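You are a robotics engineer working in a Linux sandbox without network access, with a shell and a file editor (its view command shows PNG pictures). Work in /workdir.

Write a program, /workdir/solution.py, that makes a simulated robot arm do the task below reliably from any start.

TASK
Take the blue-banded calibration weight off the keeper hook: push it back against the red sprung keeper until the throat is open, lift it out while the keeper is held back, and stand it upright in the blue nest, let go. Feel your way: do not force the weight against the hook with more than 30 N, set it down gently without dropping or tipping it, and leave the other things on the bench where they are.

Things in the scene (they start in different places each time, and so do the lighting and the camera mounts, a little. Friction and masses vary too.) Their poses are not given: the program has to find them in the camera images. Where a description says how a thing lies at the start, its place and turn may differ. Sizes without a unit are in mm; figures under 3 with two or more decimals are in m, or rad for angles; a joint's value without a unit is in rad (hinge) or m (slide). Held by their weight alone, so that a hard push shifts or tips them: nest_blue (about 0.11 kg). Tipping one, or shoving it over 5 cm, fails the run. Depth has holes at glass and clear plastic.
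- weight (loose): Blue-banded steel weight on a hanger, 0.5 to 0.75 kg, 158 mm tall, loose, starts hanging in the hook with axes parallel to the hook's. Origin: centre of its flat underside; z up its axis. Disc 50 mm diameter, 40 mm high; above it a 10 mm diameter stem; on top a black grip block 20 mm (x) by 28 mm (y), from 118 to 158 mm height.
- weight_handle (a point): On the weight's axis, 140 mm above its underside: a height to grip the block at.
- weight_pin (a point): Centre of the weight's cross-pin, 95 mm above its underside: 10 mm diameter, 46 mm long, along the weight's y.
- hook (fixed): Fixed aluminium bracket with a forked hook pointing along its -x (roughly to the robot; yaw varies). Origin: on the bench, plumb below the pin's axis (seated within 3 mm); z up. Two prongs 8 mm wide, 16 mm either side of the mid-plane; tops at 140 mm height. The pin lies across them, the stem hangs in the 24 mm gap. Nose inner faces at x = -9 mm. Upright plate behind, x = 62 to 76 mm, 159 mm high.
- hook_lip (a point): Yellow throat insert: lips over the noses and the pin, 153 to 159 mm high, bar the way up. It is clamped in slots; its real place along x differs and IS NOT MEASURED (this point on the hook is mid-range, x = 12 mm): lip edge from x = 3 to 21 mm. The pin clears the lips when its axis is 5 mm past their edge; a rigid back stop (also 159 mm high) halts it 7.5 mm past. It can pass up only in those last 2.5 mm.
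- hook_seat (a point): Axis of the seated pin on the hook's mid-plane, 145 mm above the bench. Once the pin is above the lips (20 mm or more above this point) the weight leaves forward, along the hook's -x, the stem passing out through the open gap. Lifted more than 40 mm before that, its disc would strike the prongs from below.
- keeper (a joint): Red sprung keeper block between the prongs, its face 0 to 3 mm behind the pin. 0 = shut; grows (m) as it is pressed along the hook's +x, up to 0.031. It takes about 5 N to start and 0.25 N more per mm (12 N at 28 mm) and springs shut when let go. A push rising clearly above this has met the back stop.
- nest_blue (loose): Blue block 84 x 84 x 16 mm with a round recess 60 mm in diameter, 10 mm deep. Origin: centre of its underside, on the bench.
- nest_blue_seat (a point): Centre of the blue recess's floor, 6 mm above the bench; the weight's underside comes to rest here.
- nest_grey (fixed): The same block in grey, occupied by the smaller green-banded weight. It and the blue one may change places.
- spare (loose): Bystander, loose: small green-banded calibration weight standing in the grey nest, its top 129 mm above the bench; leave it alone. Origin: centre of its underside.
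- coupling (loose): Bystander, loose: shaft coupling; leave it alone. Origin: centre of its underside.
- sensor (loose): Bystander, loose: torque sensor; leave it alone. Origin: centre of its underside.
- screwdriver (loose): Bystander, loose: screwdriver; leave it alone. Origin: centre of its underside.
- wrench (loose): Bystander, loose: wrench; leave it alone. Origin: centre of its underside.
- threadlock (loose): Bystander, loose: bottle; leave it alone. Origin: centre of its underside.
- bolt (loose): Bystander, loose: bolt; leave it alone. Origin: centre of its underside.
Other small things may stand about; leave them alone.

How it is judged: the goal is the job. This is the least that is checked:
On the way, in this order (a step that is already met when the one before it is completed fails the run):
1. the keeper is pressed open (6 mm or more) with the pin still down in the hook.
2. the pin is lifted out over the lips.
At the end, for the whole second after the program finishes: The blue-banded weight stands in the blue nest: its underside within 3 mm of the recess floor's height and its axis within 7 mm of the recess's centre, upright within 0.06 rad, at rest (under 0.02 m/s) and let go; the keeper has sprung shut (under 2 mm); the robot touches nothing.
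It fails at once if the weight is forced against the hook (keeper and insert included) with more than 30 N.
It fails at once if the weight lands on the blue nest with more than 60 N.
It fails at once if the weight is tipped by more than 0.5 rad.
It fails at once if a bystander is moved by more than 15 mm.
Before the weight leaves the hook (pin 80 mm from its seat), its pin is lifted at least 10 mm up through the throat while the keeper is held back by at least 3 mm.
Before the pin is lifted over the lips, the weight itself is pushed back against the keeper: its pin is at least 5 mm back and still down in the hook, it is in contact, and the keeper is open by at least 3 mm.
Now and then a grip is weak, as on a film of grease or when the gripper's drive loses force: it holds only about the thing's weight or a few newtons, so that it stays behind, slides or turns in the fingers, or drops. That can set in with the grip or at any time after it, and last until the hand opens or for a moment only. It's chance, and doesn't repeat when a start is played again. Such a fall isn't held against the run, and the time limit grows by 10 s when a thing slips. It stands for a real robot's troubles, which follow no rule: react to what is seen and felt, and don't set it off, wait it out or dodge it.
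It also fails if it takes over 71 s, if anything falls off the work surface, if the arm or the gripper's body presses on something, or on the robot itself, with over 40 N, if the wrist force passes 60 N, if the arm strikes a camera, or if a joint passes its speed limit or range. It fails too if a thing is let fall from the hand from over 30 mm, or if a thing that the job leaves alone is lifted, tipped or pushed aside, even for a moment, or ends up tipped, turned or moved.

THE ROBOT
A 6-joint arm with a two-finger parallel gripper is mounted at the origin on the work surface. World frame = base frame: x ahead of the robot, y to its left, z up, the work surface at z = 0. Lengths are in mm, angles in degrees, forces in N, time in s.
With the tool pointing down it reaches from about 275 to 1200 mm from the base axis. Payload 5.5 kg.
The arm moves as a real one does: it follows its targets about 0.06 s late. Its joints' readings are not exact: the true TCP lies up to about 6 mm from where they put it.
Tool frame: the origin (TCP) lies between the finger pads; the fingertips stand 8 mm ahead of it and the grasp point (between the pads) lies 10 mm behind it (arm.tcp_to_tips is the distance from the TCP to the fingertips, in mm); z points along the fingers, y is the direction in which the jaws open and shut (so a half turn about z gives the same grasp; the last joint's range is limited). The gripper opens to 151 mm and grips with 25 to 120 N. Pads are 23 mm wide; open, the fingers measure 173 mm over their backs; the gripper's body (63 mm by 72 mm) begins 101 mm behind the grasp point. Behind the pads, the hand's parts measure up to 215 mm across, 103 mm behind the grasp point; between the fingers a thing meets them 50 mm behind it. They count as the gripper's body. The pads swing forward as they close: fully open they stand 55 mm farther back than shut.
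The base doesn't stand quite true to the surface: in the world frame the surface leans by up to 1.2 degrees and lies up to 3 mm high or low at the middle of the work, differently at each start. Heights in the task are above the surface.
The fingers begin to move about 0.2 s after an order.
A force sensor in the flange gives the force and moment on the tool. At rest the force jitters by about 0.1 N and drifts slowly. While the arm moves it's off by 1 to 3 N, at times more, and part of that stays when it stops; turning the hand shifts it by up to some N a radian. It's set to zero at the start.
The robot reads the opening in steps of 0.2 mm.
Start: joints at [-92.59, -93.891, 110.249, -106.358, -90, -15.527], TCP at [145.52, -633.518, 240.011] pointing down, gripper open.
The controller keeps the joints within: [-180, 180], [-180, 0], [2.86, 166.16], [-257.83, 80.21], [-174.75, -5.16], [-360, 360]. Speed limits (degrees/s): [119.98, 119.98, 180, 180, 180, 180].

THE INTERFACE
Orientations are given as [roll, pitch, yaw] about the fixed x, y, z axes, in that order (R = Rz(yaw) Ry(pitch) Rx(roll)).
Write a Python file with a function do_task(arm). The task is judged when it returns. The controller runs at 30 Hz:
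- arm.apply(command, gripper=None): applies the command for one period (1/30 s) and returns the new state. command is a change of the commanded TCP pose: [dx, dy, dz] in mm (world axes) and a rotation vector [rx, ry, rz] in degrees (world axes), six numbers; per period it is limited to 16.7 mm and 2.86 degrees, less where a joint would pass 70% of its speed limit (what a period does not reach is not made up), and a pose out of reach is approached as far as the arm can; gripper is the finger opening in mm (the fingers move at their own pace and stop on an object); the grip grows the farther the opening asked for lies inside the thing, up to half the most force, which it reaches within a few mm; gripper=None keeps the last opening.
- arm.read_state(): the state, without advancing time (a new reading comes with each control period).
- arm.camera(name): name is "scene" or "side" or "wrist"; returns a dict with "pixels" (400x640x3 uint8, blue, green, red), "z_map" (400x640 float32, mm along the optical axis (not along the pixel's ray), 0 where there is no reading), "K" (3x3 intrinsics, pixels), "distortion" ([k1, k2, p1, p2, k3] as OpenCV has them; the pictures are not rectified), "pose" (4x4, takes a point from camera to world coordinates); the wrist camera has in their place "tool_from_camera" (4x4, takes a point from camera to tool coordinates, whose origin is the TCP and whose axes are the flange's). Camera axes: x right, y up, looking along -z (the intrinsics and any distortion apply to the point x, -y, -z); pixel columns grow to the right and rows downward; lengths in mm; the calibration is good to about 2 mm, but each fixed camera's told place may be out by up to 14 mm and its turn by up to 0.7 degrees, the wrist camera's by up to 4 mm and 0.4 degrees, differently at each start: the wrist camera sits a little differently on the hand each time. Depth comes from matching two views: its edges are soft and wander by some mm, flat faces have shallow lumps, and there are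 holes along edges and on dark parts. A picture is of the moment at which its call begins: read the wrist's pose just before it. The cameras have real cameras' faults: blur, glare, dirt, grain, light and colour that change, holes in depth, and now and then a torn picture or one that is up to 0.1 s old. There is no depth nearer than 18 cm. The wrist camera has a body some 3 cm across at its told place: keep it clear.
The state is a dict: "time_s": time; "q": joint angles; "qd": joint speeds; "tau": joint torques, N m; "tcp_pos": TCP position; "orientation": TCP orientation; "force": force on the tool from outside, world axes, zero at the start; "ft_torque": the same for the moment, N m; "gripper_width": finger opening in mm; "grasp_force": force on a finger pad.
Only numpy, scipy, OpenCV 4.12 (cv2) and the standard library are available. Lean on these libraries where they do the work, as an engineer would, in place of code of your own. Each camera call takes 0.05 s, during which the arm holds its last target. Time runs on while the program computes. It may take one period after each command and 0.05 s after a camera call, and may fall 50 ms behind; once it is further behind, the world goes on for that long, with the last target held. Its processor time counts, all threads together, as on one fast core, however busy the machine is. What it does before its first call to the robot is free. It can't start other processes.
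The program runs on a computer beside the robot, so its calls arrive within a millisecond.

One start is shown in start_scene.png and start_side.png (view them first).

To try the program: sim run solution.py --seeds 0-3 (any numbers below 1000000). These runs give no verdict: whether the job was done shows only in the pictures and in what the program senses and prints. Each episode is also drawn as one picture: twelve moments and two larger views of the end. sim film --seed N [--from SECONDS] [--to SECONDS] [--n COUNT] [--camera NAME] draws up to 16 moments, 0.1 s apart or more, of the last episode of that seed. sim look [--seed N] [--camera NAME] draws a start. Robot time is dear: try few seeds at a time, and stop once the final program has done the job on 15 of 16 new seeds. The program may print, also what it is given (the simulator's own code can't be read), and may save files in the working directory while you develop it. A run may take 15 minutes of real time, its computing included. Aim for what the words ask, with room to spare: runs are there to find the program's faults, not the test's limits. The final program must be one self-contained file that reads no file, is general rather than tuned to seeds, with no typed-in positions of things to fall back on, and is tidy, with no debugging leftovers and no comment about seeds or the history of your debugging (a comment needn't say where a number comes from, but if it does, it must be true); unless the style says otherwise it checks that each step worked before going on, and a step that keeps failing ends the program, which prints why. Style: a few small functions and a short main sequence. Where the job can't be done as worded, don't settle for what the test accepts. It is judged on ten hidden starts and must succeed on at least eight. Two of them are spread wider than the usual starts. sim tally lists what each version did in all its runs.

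```bash
cd /workdir; ls -la; sim --help; nproc; python3 -V
```

View /workdir/start_scene.png

View /workdir/start_side.png

```text
total 740
drwxr-xr-x  3 agent agent   4096 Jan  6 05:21 .
drwxr-xr-x 23 root  root    4096 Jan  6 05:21 ..
drwxr-xr-x  2 agent agent   4096 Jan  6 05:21 pics
-rw-r--r--  1 agent agent 431777 Jan  1  1970 start_scene.png
-rw-r--r--  1 agent agent 309444 Jan  1  1970 start_side.png
usage: sim [-h] {run,look,film,tally} ...

positional arguments:
  {run,look,film,tally}

options:
  -h, --help            show this help message and exit
4
Python 3.13.15
```

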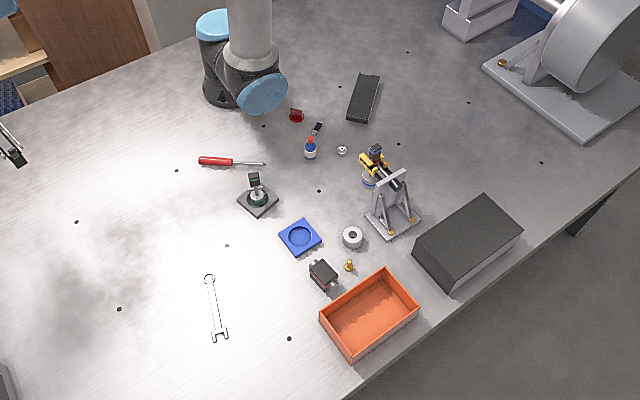

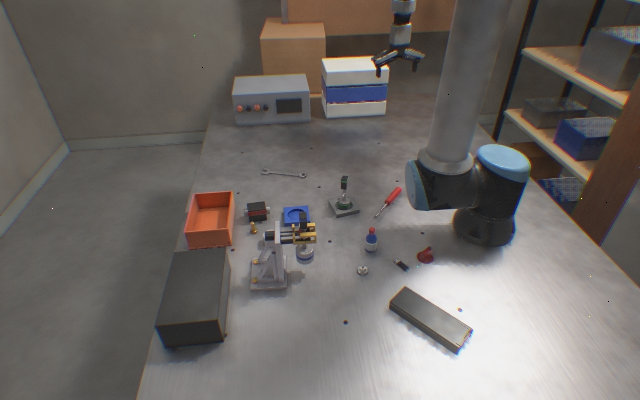

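```bash
cd /workdir; for c in run look film tally; do sim $c --help; done; ls pics; sim look --seed 1; sim look --seed 2 --camera wrist; ls pics
```

```text
usage: sim run [-h] [--seeds SEEDS] [--film] program

positional arguments:
  program

options:
  -h, --help     show this help message and exit
  --seeds SEEDS
  --film
usage: sim look [-h] [--seed SEED] [--camera CAMERA]

options:
  -h, --help       show this help message and exit
  --seed SEED
  --camera CAMERA
usage: sim film [-h] [--seed SEED] [--from START] [--to STOP] [--n N]
                [--camera CAMERA]

options:
  -h, --help       show this help message and exit
  --seed SEED
  --from START
  --to STOP
  --n N
  --camera CAMERA
usage: sim tally [-h] [program]

positional arguments:
  program

options:
  -h, --help  show this help message and exit
picture: /workdir/pics/look_1.png
picture: /workdir/pics/look_2.png
look_1.png
look_2.png
```

View /workdir/pics/look_1.png

View /workdir/pics/look_2.png

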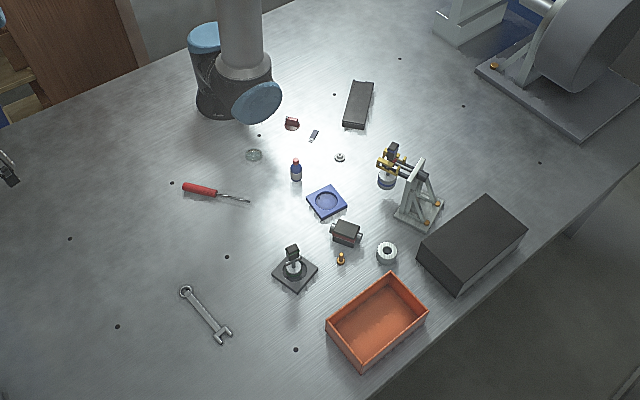

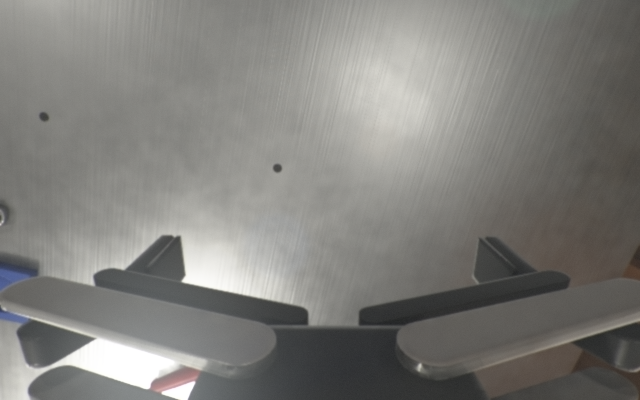

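```bash
cd /workdir; mkdir -p d; cat > grab.py <<'E'
import numpy as np, pickle, time,os
def do_task(arm):
    np.set_printoptions(precision=3,suppress=True)
    s=arm.read_state(); print(s, arm.tcp_to_tips, [a for a in dir(arm) if a[0]!='_'])
    D={n:arm.camera(n) for n in('scene','side','wrist')}
    for n,c in D.items():
        print(n,{k:v for k,v in c.items() if k not in('pixels','z_map')})
    pickle.dump((s,D),open('d/g%d.pk'%len(os.listdir('d')),'wb'))
E
sim run grab.py --seeds 0
```

```text
seed 0: ran (1.45 s)
  peaks (forces smoothed over 0.04 s; joint_speed as a share of its limit): {'wrist_N': 0.07, 'joint_speed': 0.0}
  printed:
    {'time_s': 0.0, 'q': array([ -92.59 ,  -93.891,  110.249, -106.358,  -90.   ,  -15.527]), 'qd': array([ 0.054, -0.018, -0.076, -0.068, -0.003, -0.018]), 'tau': array([ -0.318, -39.903, -47.254,  -4.543,   0.002,   0.002]), 'tcp_pos': array([ 145.519, -633.517,  240.01 ]), 'orientation': array([180.   ,  -0.   , -77.063]), 'force': array([0., 0., 0.]), 'ft_torque': array([-0., -0.,  0.]), 'grasp_force': 0.0, 'gripper_width': 150.85199999999998} 8.0 ['Unreachable', 'apply', 'camera', 'read_state', 'tcp_to_tips']
    scene {'K': array([[489.59,   0.  , 316.41],
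           [  0.  , 489.59, 177.19],
           [  0.  ,   0.  ,   1.  ]]), 'distortion': array([0., 0., 0., 0., 0.]), 'pose': array([[   0.595,   -0.652,    0.47 , 1111.007],
           [   0.804,    0.473,   -0.361, -485.222],
           [   0.013,    0.593,    0.805, 1169.498],
           [   0.   ,    0.   ,    0.   ,    1.   ]])}
    side {'K': array([[385.017,   0.   , 322.544],
           [  0.   , 385.133, 201.272],
           [  0.   ,   0.   ,   1.   ]]), 'distortion': array([ 0.006, -0.044, -0.   , -0.   ,  0.03 ]), 'pose': array([[ -0.994,  -0.048,   0.102, 642.251],
           [  0.11 ,  -0.611,   0.784, 857.55 ],
           [  0.025,   0.79 ,   0.612, 824.208],
           [  0.   ,   0.   ,   0.   ,   1.   ]])}
    wrist {'K': array([[360.333,   0.   , 320.333],
           [  0.   , 360.167, 199.833],
           [  0.   ,   0.   ,   1.   ]]), 'distortion': array([-0.028,  0.018,  0.   ,  0.   ,  0.   ]), 'tool_from_camera': array([[   0.001,    0.954,    0.3  ,   81.159],
           [   1.   ,   -0.001,   -0.001,   -2.716],
           [  -0.001,    0.3  ,   -0.954, -215.06 ],
           [   0.   ,    0.   ,    0.   ,    1.   ]])}
1 run
```

```bash
cd /workdir; sim run grab.py --seeds 1-7 | grep -c ran; cat > ut.py <<'E'
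import numpy as np, cv2, pickle
from scipy.spatial.transform import Rotation as Rot
np.set_printoptions(precision=2,suppress=True,linewidth=160)
def cloud(c,T):
    v,u=np.mgrid[:400,:640]
    n=cv2.undistortPoints(np.stack([u,v],-1).reshape(-1,1,2).astype(np.float32),c['K'],c['distortion']).reshape(400,640,2)
    z=c['z_map']
    p=np.stack([n[...,0]*z,-n[...,1]*z,-z],-1)@T[:3,:3].T+T[:3,3]
    p[z==0]=np.nan
    return p
E
cat > v1.py <<'E'
from ut import *
rows=[]
for i in range(8):
    s,D=pickle.load(open(f'd/g{i}.pk','rb'))
    r=[]
    for n,sl in(('scene',np.s_[100:300,220:460]),('side',np.s_[140:340,200:440])):
        c=D[n];p=cloud(c,c['pose'])
        h=cv2.applyColorMap(np.clip(np.nan_to_num(p[...,2]+20,nan=0),0,255).astype(np.uint8),cv2.COLORMAP_TURBO)
        h[c['z_map']==0]=0
        r+=[c['pixels'][sl],h[sl]]
    rows.append(np.hstack(r))
cv2.imwrite('a.png',cv2.resize(np.vstack(rows[:4]),None,fx=1.7,fy=1.7))
cv2.imwrite('b.png',cv2.resize(np.vstack(rows[4:]),None,fx=1.7,fy=1.7))
E
python3 v1.py
```

View /workdir/a.png

View /workdir/b.png

```text
7
```

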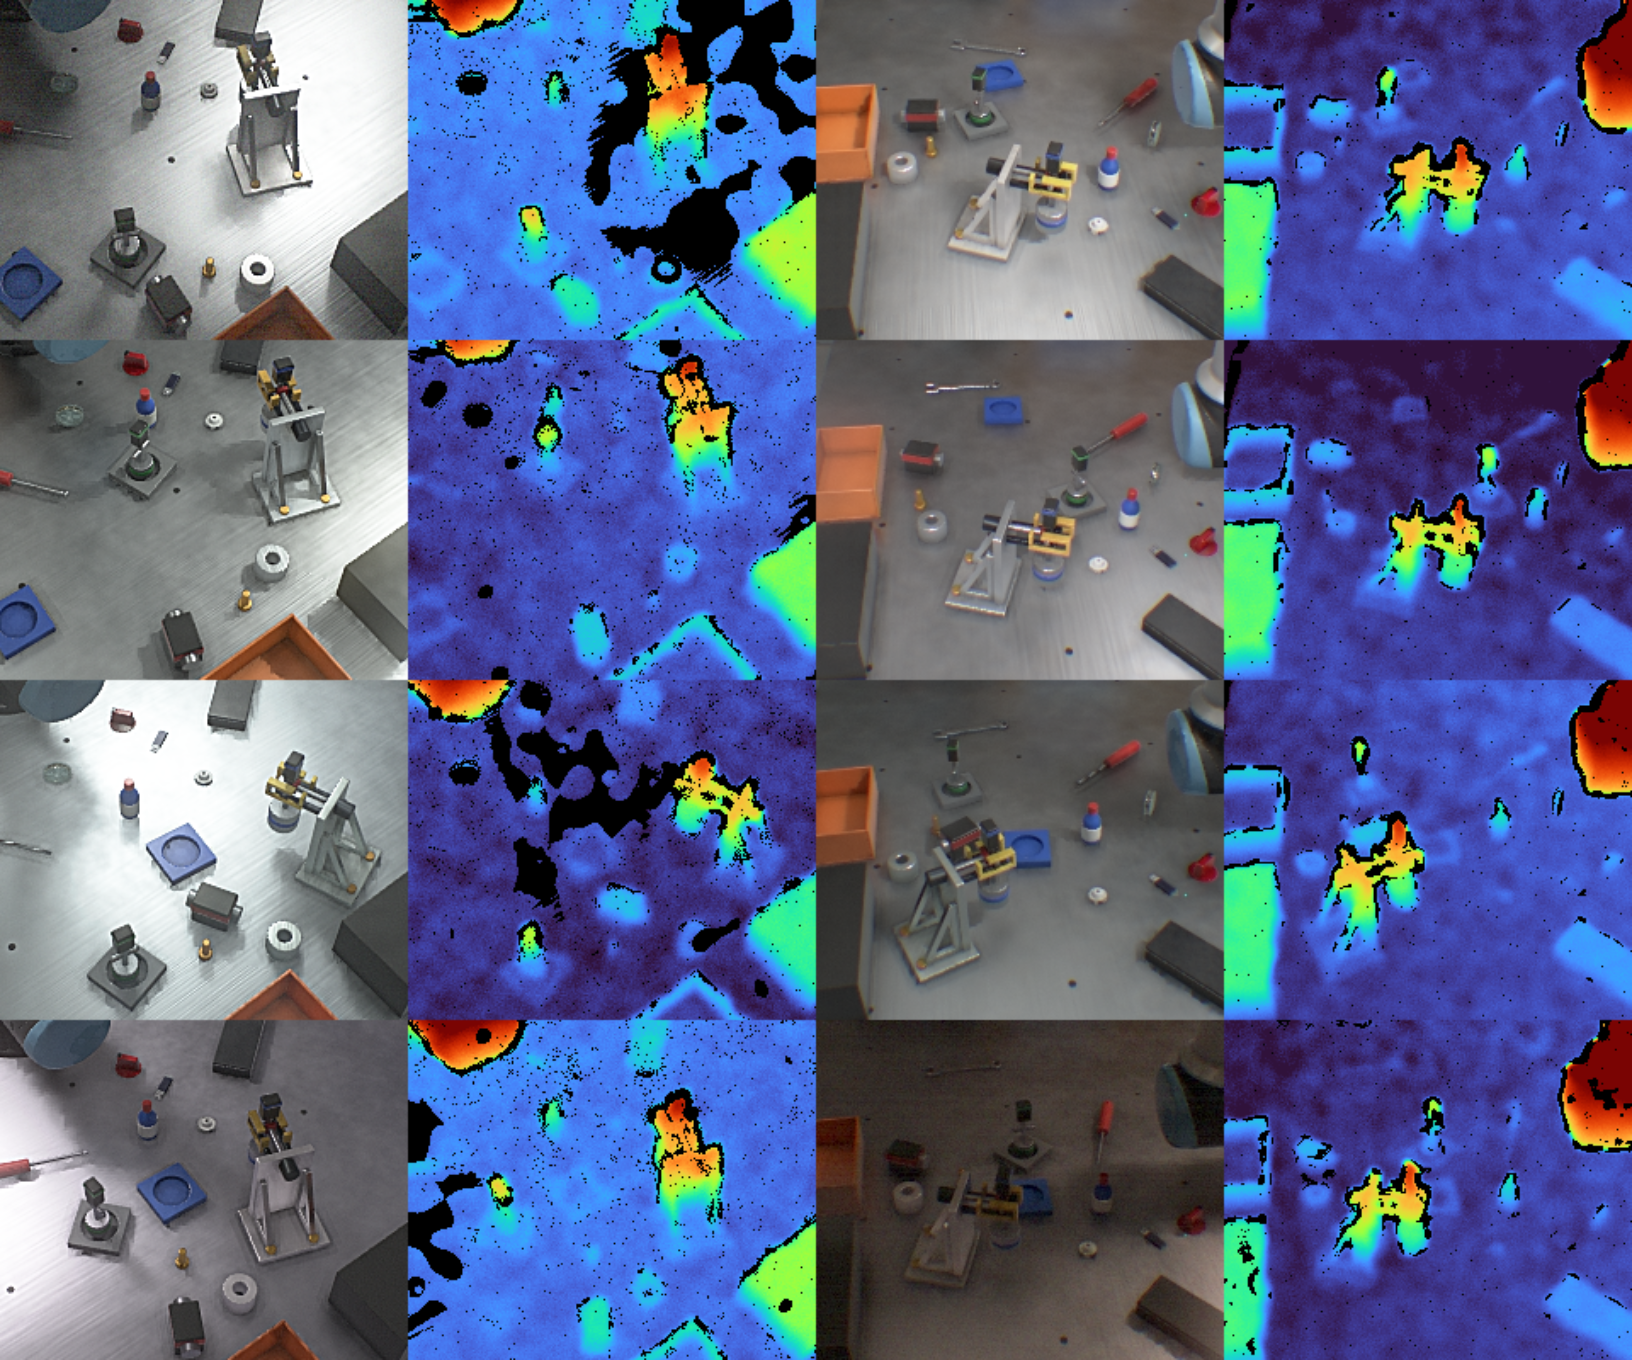

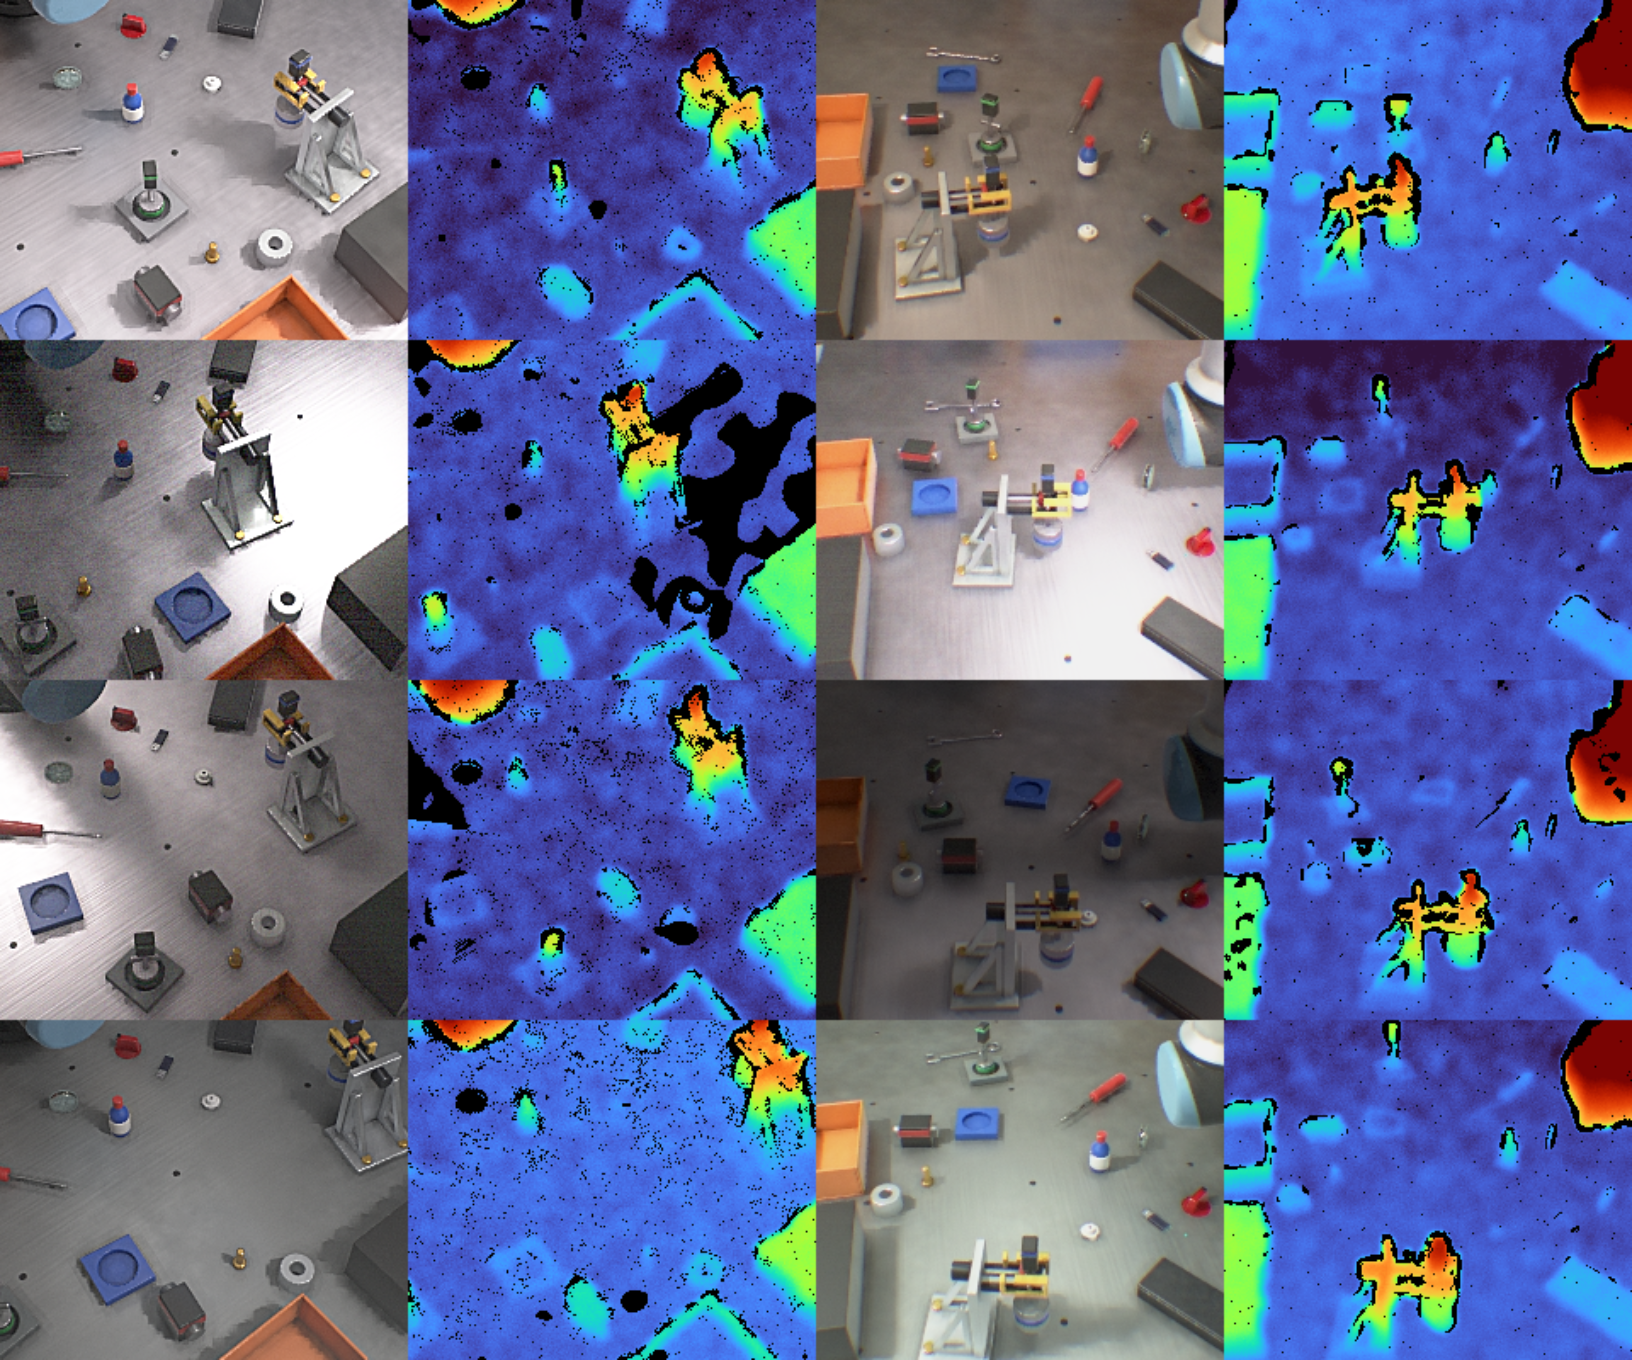

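```bash
cd /workdir; cat > v2.py <<'E'
from ut import *
def plane(p):
    q=p[::4,::4].reshape(-1,3); q=q[np.isfinite(q[:,2])]
    q=q[(abs(q[:,2])<45)&(np.hypot(q[:,0],q[:,1])<1000)]
    A=np.c_[q[:,:2],np.ones(len(q))];k=np.ones(len(q),bool)
    for t in(20,10,6,4,4):
        w=np.linalg.lstsq(A[k],q[k,2],rcond=None)[0];k=abs(A@w-q[:,2])<t
    return w
rows=[]
for i in range(8):
    s,D=pickle.load(open(f'd/g{i}.pk','rb'))
    r=[]
    for n in('scene','side'):
        c=D[n];p=cloud(c,c['pose']);w=plane(p);print(i,n,w[:2]*57.3,w@[550,0,1])
        h=p[...,2]-p[...,:2]@w[:2]-w[2]
        ok=np.isfinite(h)&(abs(p[...,0]-400)<800)&(abs(p[...,1])<1000)
        o=np.argsort(h[ok]);q=p[ok][o];hh=h[ok][o]
        im=np.zeros((400,320),np.uint8)
        im[((q[:,1]+1000)/5).astype(int),((q[:,0]+400)/5).astype(int)]=np.clip(hh+10,1,255)
        r.append(cv2.applyColorMap(im,cv2.COLORMAP_TURBO))
    rows.append(np.hstack(r))
cv2.imwrite('a.png',np.vstack([np.hstack(rows[:2]),np.hstack(rows[2:4]),np.hstack(rows[6:])]))
E
python3 v2.py
```

View /workdir/a.png

```text
0 scene [-0.42  1.12] 21.22297556732528
0 side [-0.62  0.93] -2.4081403785122073
1 scene [0.23 1.46] 1.813944970657059
1 side [0.7  1.09] -10.503915125641662
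2 scene [-0.83  0.28] -7.985888274048106
2 side [-1.27 -0.26] -1.2309487876663106
3 scene [-0.99 -0.16] 16.991007977324635
3 side [-0.99  0.15] -7.472854212071268
4 scene [1.36 0.13] -5.2485240415379035
4 side [ 1.31 -0.36] 11.138677324518534
5 scene [-0.32  0.72] 0.35738229716362113
5 side [0.11 1.32] -3.2040793210528333
6 scene [-0.57  0.32] -1.8998526039922705
6 side [-0.31  0.13] 1.7657717060750735
7 scene [0.19 1.17] 14.607520547314495
7 side [0.52 0.97] 4.4415449747494264
```

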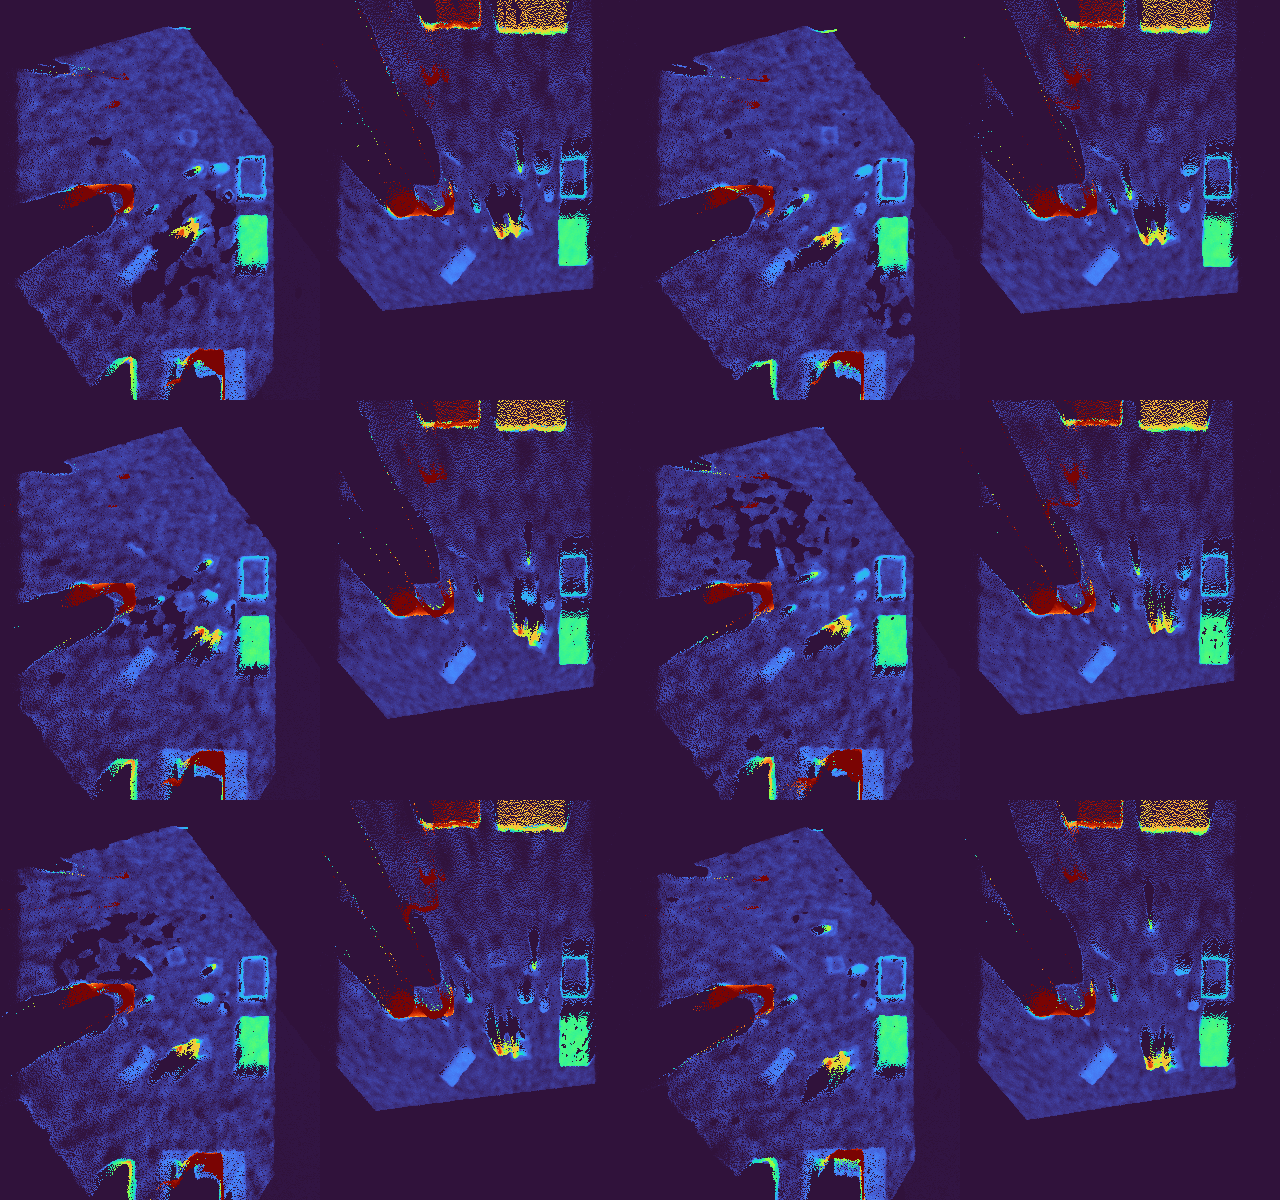

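```bash
cd /workdir; cat > base.py <<'E'
import cv2
import numpy as np
from scipy import ndimage
from scipy.spatial.transform import Rotation as Rot
DT=1/30
class View:
    def __init__(s,c,T):
        s.bgr=c['pixels'];s.K=c['K'];s.dist=c['distortion'];s.T=T
        v,u=np.mgrid[:400,:640]
        n=cv2.undistortPoints(np.stack([u,v],-1).reshape(-1,1,2).astype(np.float32),s.K,s.dist).reshape(400,640,2)
        s.rays=np.dstack([n[...,0],-n[...,1],-np.ones((400,640))])@T[:3,:3].T
        s.z=np.where(c['z_map']>0,c['z_map'],np.nan)
        s.p=T[:3,3]+s.rays*s.z[...,None]
        q=s.p[::4,::4].reshape(-1,3)
        q=q[(abs(q[:,2])<45)&(np.hypot(q[:,0],q[:,1])<1000)]
        A=np.c_[q[:,:2],np.ones(len(q))];k=np.ones(len(q),bool)
        for t in(20,10,6,4,3,3):
            w=np.linalg.lstsq(A[k],q[k,2],rcond=None)[0];k=abs(A@w-q[:,2])<t
        s.w=w;s.h=s.p[...,2]-s.p[...,:2]@w[:2]-w[2]
    def at(s,h):
        o=s.T[:3,3];n=np.r_[-s.w[:2],1]
        return o+s.rays*((h+s.w[2]-o@n)/(s.rays@n))[...,None]
def chroma(v):
    f=cv2.GaussianBlur(v.bgr,(0,0),1).astype(np.float32)+4
    b=abs(v.h)<4
    f/=np.median(f[b]/f[b].mean(1,keepdims=True),axis=0)
    B,G,R=f.transpose(2,0,1)
    return (np.minimum(R,G)-B)/np.maximum(R,G),(B-np.maximum(R,G))/B
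def coarse_hook(v):
    r=np.hypot(v.p[...,0],v.p[...,1])
    m=(v.h>135)&(v.h<300)&(r>280)&(r<1000)
    y=chroma(v)[0]>.25
    lab,n=ndimage.label(cv2.dilate(m.astype(np.uint8),np.ones((7,7))))
    out=[]
    for i in range(1,n+1):
        k=m&(lab==i)
        if k.sum()<60:continue
        p=v.p[k];h=v.h[k]
        size=np.linalg.norm(np.ptp(p[:,:2],axis=0));top=np.percentile(h,99)
        if size<260 and 175<top<230:
            t=np.median(p[h>top-20],0); d=p[h<170].mean(0)-t
            out.append(((y&k).sum(),t,np.degrees(np.arctan2(d[1],d[0])),size,top))
    return sorted(out,key=lambda o:-o[0])
def coarse_nest(v):
    m=(chroma(v)[1]>.15)&~(v.h>30)&~(v.h<-15)
    P=v.at(14);lab,n=ndimage.label(m);out=[]
    for i,sl in enumerate(ndimage.find_objects(lab)):
        p=P[sl][lab[sl]==i+1]
        if len(p)<80:continue
        c,(a,b),_=cv2.minAreaRect(p[:,:2].astype(np.float32))
        if 250<np.hypot(*c)<1000: out.append((abs(a-88)+abs(b-88),np.array(c),a,b))
    return sorted(out,key=lambda o:o[0])
E
cat > v3.py <<'E'
from ut import *
from base import *
for i in range(8):
    s,D=pickle.load(open(f'd/g{i}.pk','rb'))
    for n in('scene','side'):
        v=View(D[n],D[n]['pose'])
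        print(i,n,[np.hstack(o) for o in coarse_hook(v)],[np.hstack(o) for o in coarse_nest(v)[:2]])
E
python3 v3.py
cat base.py > grab2.py; cat >> grab2.py <<'E'
import pickle,os
def down(y): return Rot.from_euler('xyz',[180,0,y],degrees=True)
def do_task(arm):
    s=arm.read_state();cur=[s['tcp_pos'].copy(),Rot.from_euler('xyz',s['orientation'],degrees=True)]
    def move(p,R,g=None):
        d=np.array(p)-cur[0];r=(R*cur[1].inv()).as_rotvec(degrees=True)
        n=int(30*max(.4,np.linalg.norm(d)/250,np.linalg.norm(r)/50))
        t=np.linspace(0,1,n+1);k=np.diff((1-np.cos(np.pi*t))/2)
        for a in k:arm.apply(np.r_[d*a,r*a],g)
        cur[:]=np.array(p,float),R
        for _ in range(10):s=arm.apply(np.zeros(6))
        print(s['tcp_pos']-p,s['force'],s['gripper_width'])
    out=[]
    def shot(tag):
        s=arm.read_state();out.append((tag,s,[arm.camera('wrist') for _ in range(3)]))
    c=arm.camera('scene');v=View(c,c['pose'])
    _,t,yaw,*_=coarse_hook(v)[0];ne=coarse_nest(v)[0][1]
    move(cur[0]+[0,0,70],cur[1])
    def over(xy,z,yaw,off,g=None):
        R=down(yaw);move(np.r_[xy[:2],z]-R.apply([off,0,0]),R,g)
    over(ne,310,yaw-90,50);shot('n')
    over(t,310,yaw-90,50);shot('h')
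    over(t,240,yaw-90,70);shot('h')
    over(t,260,yaw-90,0,60);shot('h')
    over(t,260,yaw,50,150);shot('h')
    over(t,260,yaw+90,70);shot('h')
    over(t,300,yaw,0,20);shot('h')
    over(t,300,yaw-90,0,150)
    over(ne,300,yaw-90,50)
    over(ne,200,yaw-90,50);shot('n')
    pickle.dump((t,yaw,ne,out),open('d/w%d.pk'%len([f for f in os.listdir('d') if f[0]=='w']),'wb'))
E
```

```text
0 scene [array([  2.  , 512.74, 160.95, 218.81, -28.03, 157.86, 201.06])] [array([   4.1 ,  546.2 , -313.03,   91.47,   87.37]), array([  29.24, -346.67, -604.25,   59.43,   87.33])]
0 side [array([151.  , 509.87, 174.48, 194.86, -24.97, 164.56, 203.15])] [array([  40.5 ,  546.77, -295.2 ,   91.06,  125.44]), array([  95.55, -308.85, -135.42,   32.59,  128.15])]
1 scene [array([109.  , 516.41, 194.3 , 201.39, -13.25, 166.33, 201.01])] [array([   5.56,  551.07, -322.83,   87.31,   92.87]), array([  42.84, -410.55, -598.86,   58.89,  101.73])]
1 side [array([100.  , 535.3 , 203.32, 192.59, -15.92, 151.99, 208.13])] [array([  47.64,  571.15, -313.18,  133.16,   90.48]), array([ 107.69, -293.31,  -82.68,   17.84,  125.53])]
2 scene [array([ 62.  , 612.09, 155.24, 187.51,  25.11, 159.88, 202.61]), array([  0.  , 262.64, 810.32, 170.41,  99.35, 144.26, 181.35])] [array([  4.29, 533.32,   8.25,  85.66,  86.05])]
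2 side [array([105.  , 600.45, 162.52, 192.88,  21.11, 164.06, 204.92])] [array([ 24.74, 520.39,  11.98, 109.21,  84.47]), array([  95.04, -314.03, -136.17,   21.93,  116.97])]
3 scene [array([106.  , 565.45, 135.39, 211.67, -20.2 , 156.32, 202.65]), array([  0.  , 250.44, 812.02, 199.89,  96.77, 204.41, 192.42])] [array([  4.92, 499.1 ,  -0.11,  89.05,  91.87])]
3 side [array([156.  , 572.64, 146.23, 187.94, -23.29, 162.93, 203.99]), array([   0.  , -530.83,  -44.2 ,  186.24,  145.9 ,  132.45,  182.72])] [array([  30.03, -354.13, -189.38,  104.52,   74.49]), array([ 55.05, 494.71,   9.37,  65.25, 120.31])]
4 scene [array([117.  , 581.96, 164.97, 191.63,   7.16, 159.56, 203.71])] [array([   5.08,  634.25, -349.97,   85.15,   90.23]), array([ 100.23, -364.82, -615.71,   68.76,  168.99])]
4 side [array([ 81.  , 579.6 , 189.94, 203.12,  -4.9 , 153.12, 200.05])] [array([  30.57,  629.68, -326.34,  118.39,   87.83]), array([124.84, 878.11, 330.  ,  27.21, 152.05])]
5 scene [array([114.  , 504.1 ,  93.17, 198.2 , -11.1 , 176.47, 202.44])] [array([   1.78,  687.52, -100.98,   87.95,   89.73])]
5 side [array([ 89.  , 500.88, 103.27, 191.1 ,  -1.42, 171.18, 203.19])] [array([ 41.89, 690.31, -81.29, 127.73,  90.16]), array([  58.55,  267.99, -631.67,  123.63,   65.08])]
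6 scene [array([ 72.  , 501.34, 240.55, 194.13,  -5.04, 155.94, 201.14]), array([  0.  , 248.69, 812.45, 171.97,  95.64, 105.26, 178.54])] [array([   7.2 ,  482.92, -214.74,   81.34,   87.46]), array([  78.49, -334.49, -623.33,   64.54,   32.97])]
6 side [array([129.  , 499.23, 259.46, 200.77,  -9.38, 156.06, 208.59])] [array([  29.25,  477.91, -203.96,  113.25,   92.  ]), array([  53.01, -339.45, -193.07,   99.4 ,   46.39])]
7 scene [array([ 80.  , 549.63, 313.28, 214.55, -16.2 , 158.13, 200.95])] [array([   4.91,  582.21, -177.48,   86.7 ,   91.61])]
7 side [array([161.  , 551.61, 331.66, 208.08, -16.02, 164.32, 206.01])] [array([  25.43,  592.29, -166.45,  109.43,   92.  ]), array([  42.73, -428.99, -216.9 ,   67.66,  110.38])]
```

```bash
cd /workdir; sim run grab2.py --seeds 0-3; cat > v4.py <<'E'
from ut import *
from base import *
import sys
def load(i):
    t,yaw,ne,out=pickle.load(open(f'd/w{i}.pk','rb'));V=[]
    for tag,s,cs in out:
        T=np.eye(4);T[:3,:3]=Rot.from_euler('xyz',s['orientation'],degrees=True).as_matrix();T[:3,3]=s['tcp_pos']
        V.append([View(c,T@c['tool_from_camera']) for c in cs])
    return t,yaw,ne,V
if __name__=='__main__':
    t,yaw,ne,V=load(int(sys.argv[1]))
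    r=[]
    for vs in V:
        v=vs[0];print(v.w[:2]*57.3,v.w@[t[0],t[1],1])
        h=cv2.applyColorMap(np.clip(np.nan_to_num(v.h+20,nan=0),0,255).astype(np.uint8),cv2.COLORMAP_TURBO);h[np.isnan(v.h)]=0
        r.append(np.hstack([v.bgr[:,100:540],h[:,100:540]]))
    cv2.imwrite('a.png',np.vstack([np.hstack(r[i:i+2]) for i in(0,2,4,6)]))
E
python3 v4.py 0
```

View /workdir/a.png

```text
seed 0: ran (20.88 s)
  peaks (forces smoothed over 0.04 s; joint_speed as a share of its limit): {'wrist_N': 4.86, 'joint_speed': 0.48}
  printed:
    [ 0.00071202 -0.00087658  0.00855805] [-0.15562255  0.25235926 -0.85848904] 150.85199999999998
    [ 0.00572418  0.00416703 -0.00043006] [ 3.67002259 -2.08709735 -0.59018914] 150.85199999999998
    [-0.00130821  0.00777946 -0.00092445] [ 3.16338029 -2.83302354 -0.05377426] 150.85199999999998
    [ 0.00186381  0.00498044 -0.01084165] [ 2.87821709 -1.57307958  0.07286413] 150.85199999999998
    [-0.00044857 -0.01695559  0.01244851] [ 3.9585407  -1.89855222 -1.29021465] 67.236
    [-0.00054622  0.00027642  0.00012874] [-4.43358344 -1.69720225 -0.97269593] 150.072
    [ 0.00167387 -0.0025978   0.000273  ] [-5.05491    -8.80848803 -0.58564181] 150.072
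    [ 5.93009831e-04 -7.99380949e-05 -1.51906919e-03] [-5.30207758 -0.93904034 -0.55287093] 19.968
    [-0.00080854 -0.00028386 -0.00280299] [ 2.09010882 -2.3901012  -0.19757099] 150.072
    [-0.00011409 -0.00767875 -0.00557673] [ 3.14007626 -1.80745797 -0.02721731] 150.072
    [ 0.0008855  -0.00023892 -0.01596551] [ 2.62230835 -1.60020117 -0.7315262 ] 150.072
seed 1: ran (19.28 s)
  peaks (forces smoothed over 0.04 s; joint_speed as a share of its limit): {'wrist_N': 4.82, 'joint_speed': 0.47}
  printed:
    [4.44465329e-05 1.68278919e-03 6.88109264e-03] [ 0.47584676  0.10645652 -0.36302157] 150.85199999999998
    [ 0.00143544  0.00559596 -0.00202834] [0.45226531 0.74973982 0.36045084] 150.85199999999998
    [ 0.00059541  0.02161861 -0.01242469] [0.72153025 1.43002086 0.67263146] 150.85199999999998
    [-0.00103573  0.00623421 -0.00902417] [0.37542663 1.14078706 0.09130251] 150.85199999999998
    [ 0.00493413 -0.01815965 -0.00484895] [ 1.41009434  1.53906595 -0.11901133] 67.236
    [ 0.00014191  0.00071877 -0.00044981] [1.08374487 5.96834088 0.31300145] 150.072
    [ 1.25116027e-03 -1.31919435e-07 -3.68657530e-03] [-4.66910819  5.99511519 -0.10415152] 150.072
    [-0.00062576  0.00243102 -0.0011957 ] [ 0.70729043  6.16358416 -0.73132324] 19.968
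    [ 0.00058908  0.00089924 -0.00122003] [-0.03202954  0.76919756 -0.62525004] 150.072
    [-0.00616341 -0.01498755  0.00933693] [0.64907409 1.37991417 0.10882812] 150.072
    [-0.00204184  0.00048264 -0.01443917] [ 0.40097971  1.93610074 -0.02485922] 150.072
seed 2: ran (21.15 s)
  peaks (forces smoothed over 0.04 s; joint_speed as a share of its limit): {'wrist_N': 4.78, 'joint_speed': 0.48}
  printed:
    [-3.32129190e-07 -5.03429377e-04  7.42067696e-03] [ 0.86893678 -0.08568359 -0.30567677] 150.85199999999998
    [0.00435921 0.00429706 0.00092219] [-0.54369703 -1.65434612  0.11851434] 150.85199999999998
    [-0.00207167  0.00679721 -0.0023844 ] [-0.57336557 -1.26467628  0.37194312] 150.85199999999998
    [-0.00246555  0.00548559 -0.01224125] [-0.89189644 -0.83457392 -0.14797837] 150.85199999999998
    [-0.00105182 -0.01909272  0.00646617] [-0.46169113  0.05965706 -0.75476181] 67.236
    [ 0.00101185 -0.0002508   0.00110515] [0.12071299 0.93023244 0.45887126] 150.072
    [ 0.00074313 -0.00164661  0.000807  ] [-2.08051694  1.77857103  0.24874858] 150.072
    [-1.23096459e-03 -5.19343969e-05  1.12494983e-03] [ 0.45005792  0.94392863 -0.21329388] 19.968
    [-0.00015896  0.00030653  0.00060454] [ 0.25725715 -0.95295153 -0.53620219] 150.072
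    [-0.00185996 -0.00751335 -0.00416716] [ 0.05812438 -0.32375685  0.13944442] 150.072
    [ 0.00047203  0.00034548 -0.0141712 ] [-1.1741191  -0.67445552 -0.13767076] 150.072
seed 3: ran (21.28 s)
  peaks (forces smoothed over 0.04 s; joint_speed as a share of its limit): {'wrist_N': 4.84, 'joint_speed': 0.47}
  printed:
    [-0.00208122  0.00076642  0.00671921] [-0.14385743 -1.00204583 -0.97526168] 150.85199999999998
    [ 0.00306065  0.00381986 -0.00343464] [-0.45127586 -1.44841458 -0.78521529] 150.85199999999998
    [-0.00377162  0.00779703 -0.00257713] [ 0.44075919 -0.89822392 -0.6653136 ] 150.85199999999998
    [-0.00234952  0.00540421 -0.00985093] [-0.29500465 -0.39057761 -0.27578865] 150.85199999999998
    [ 0.00176735 -0.01911208  0.00115518] [ 0.48419543 -0.38733555 -1.17191795] 67.236
    [-0.00299957  0.00122193 -0.00102654] [-1.16885233 -0.42234544 -0.57679587] 150.072
    [-0.00047132 -0.00246903 -0.00053341] [-2.12426225 -1.58371806 -1.05943814] 150.072
    [-0.00177543  0.00176235 -0.00016598] [-1.42543755 -0.86103156 -1.52167063] 19.968
    [-0.0016086  -0.00046057 -0.00032762] [-0.42440638 -0.56480625 -1.60141304] 150.072
    [-0.00175636 -0.00681436 -0.0037962 ] [ 0.50294938  0.03063263 -1.04420956] 150.072
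    [-0.00031365  0.00173586 -0.01549123] [ 0.26406623 -0.23254841 -0.43162392] 150.072
seed 0 drawn, picture: /workdir/pics/film_12_0.png
seed 1 drawn, picture: /workdir/pics/film_12_1.png
seed 2 drawn, picture: /workdir/pics/film_12_2.png
seed 3 drawn, picture: /workdir/pics/film_12_3.png
4 run
[0.27 0.55] 1.1428348672490505
[0.36 0.86] 2.8837301250462186
[0.35 0.88] 3.2628713189528344
[0.36 0.82] 3.0931421389862686
[0.56 0.62] 3.3042817561546345
[0.78 0.75] 3.0879905024359573
[0.57 0.6 ] 2.946170789883096
[0.27 0.54] 1.6953327450015148
```

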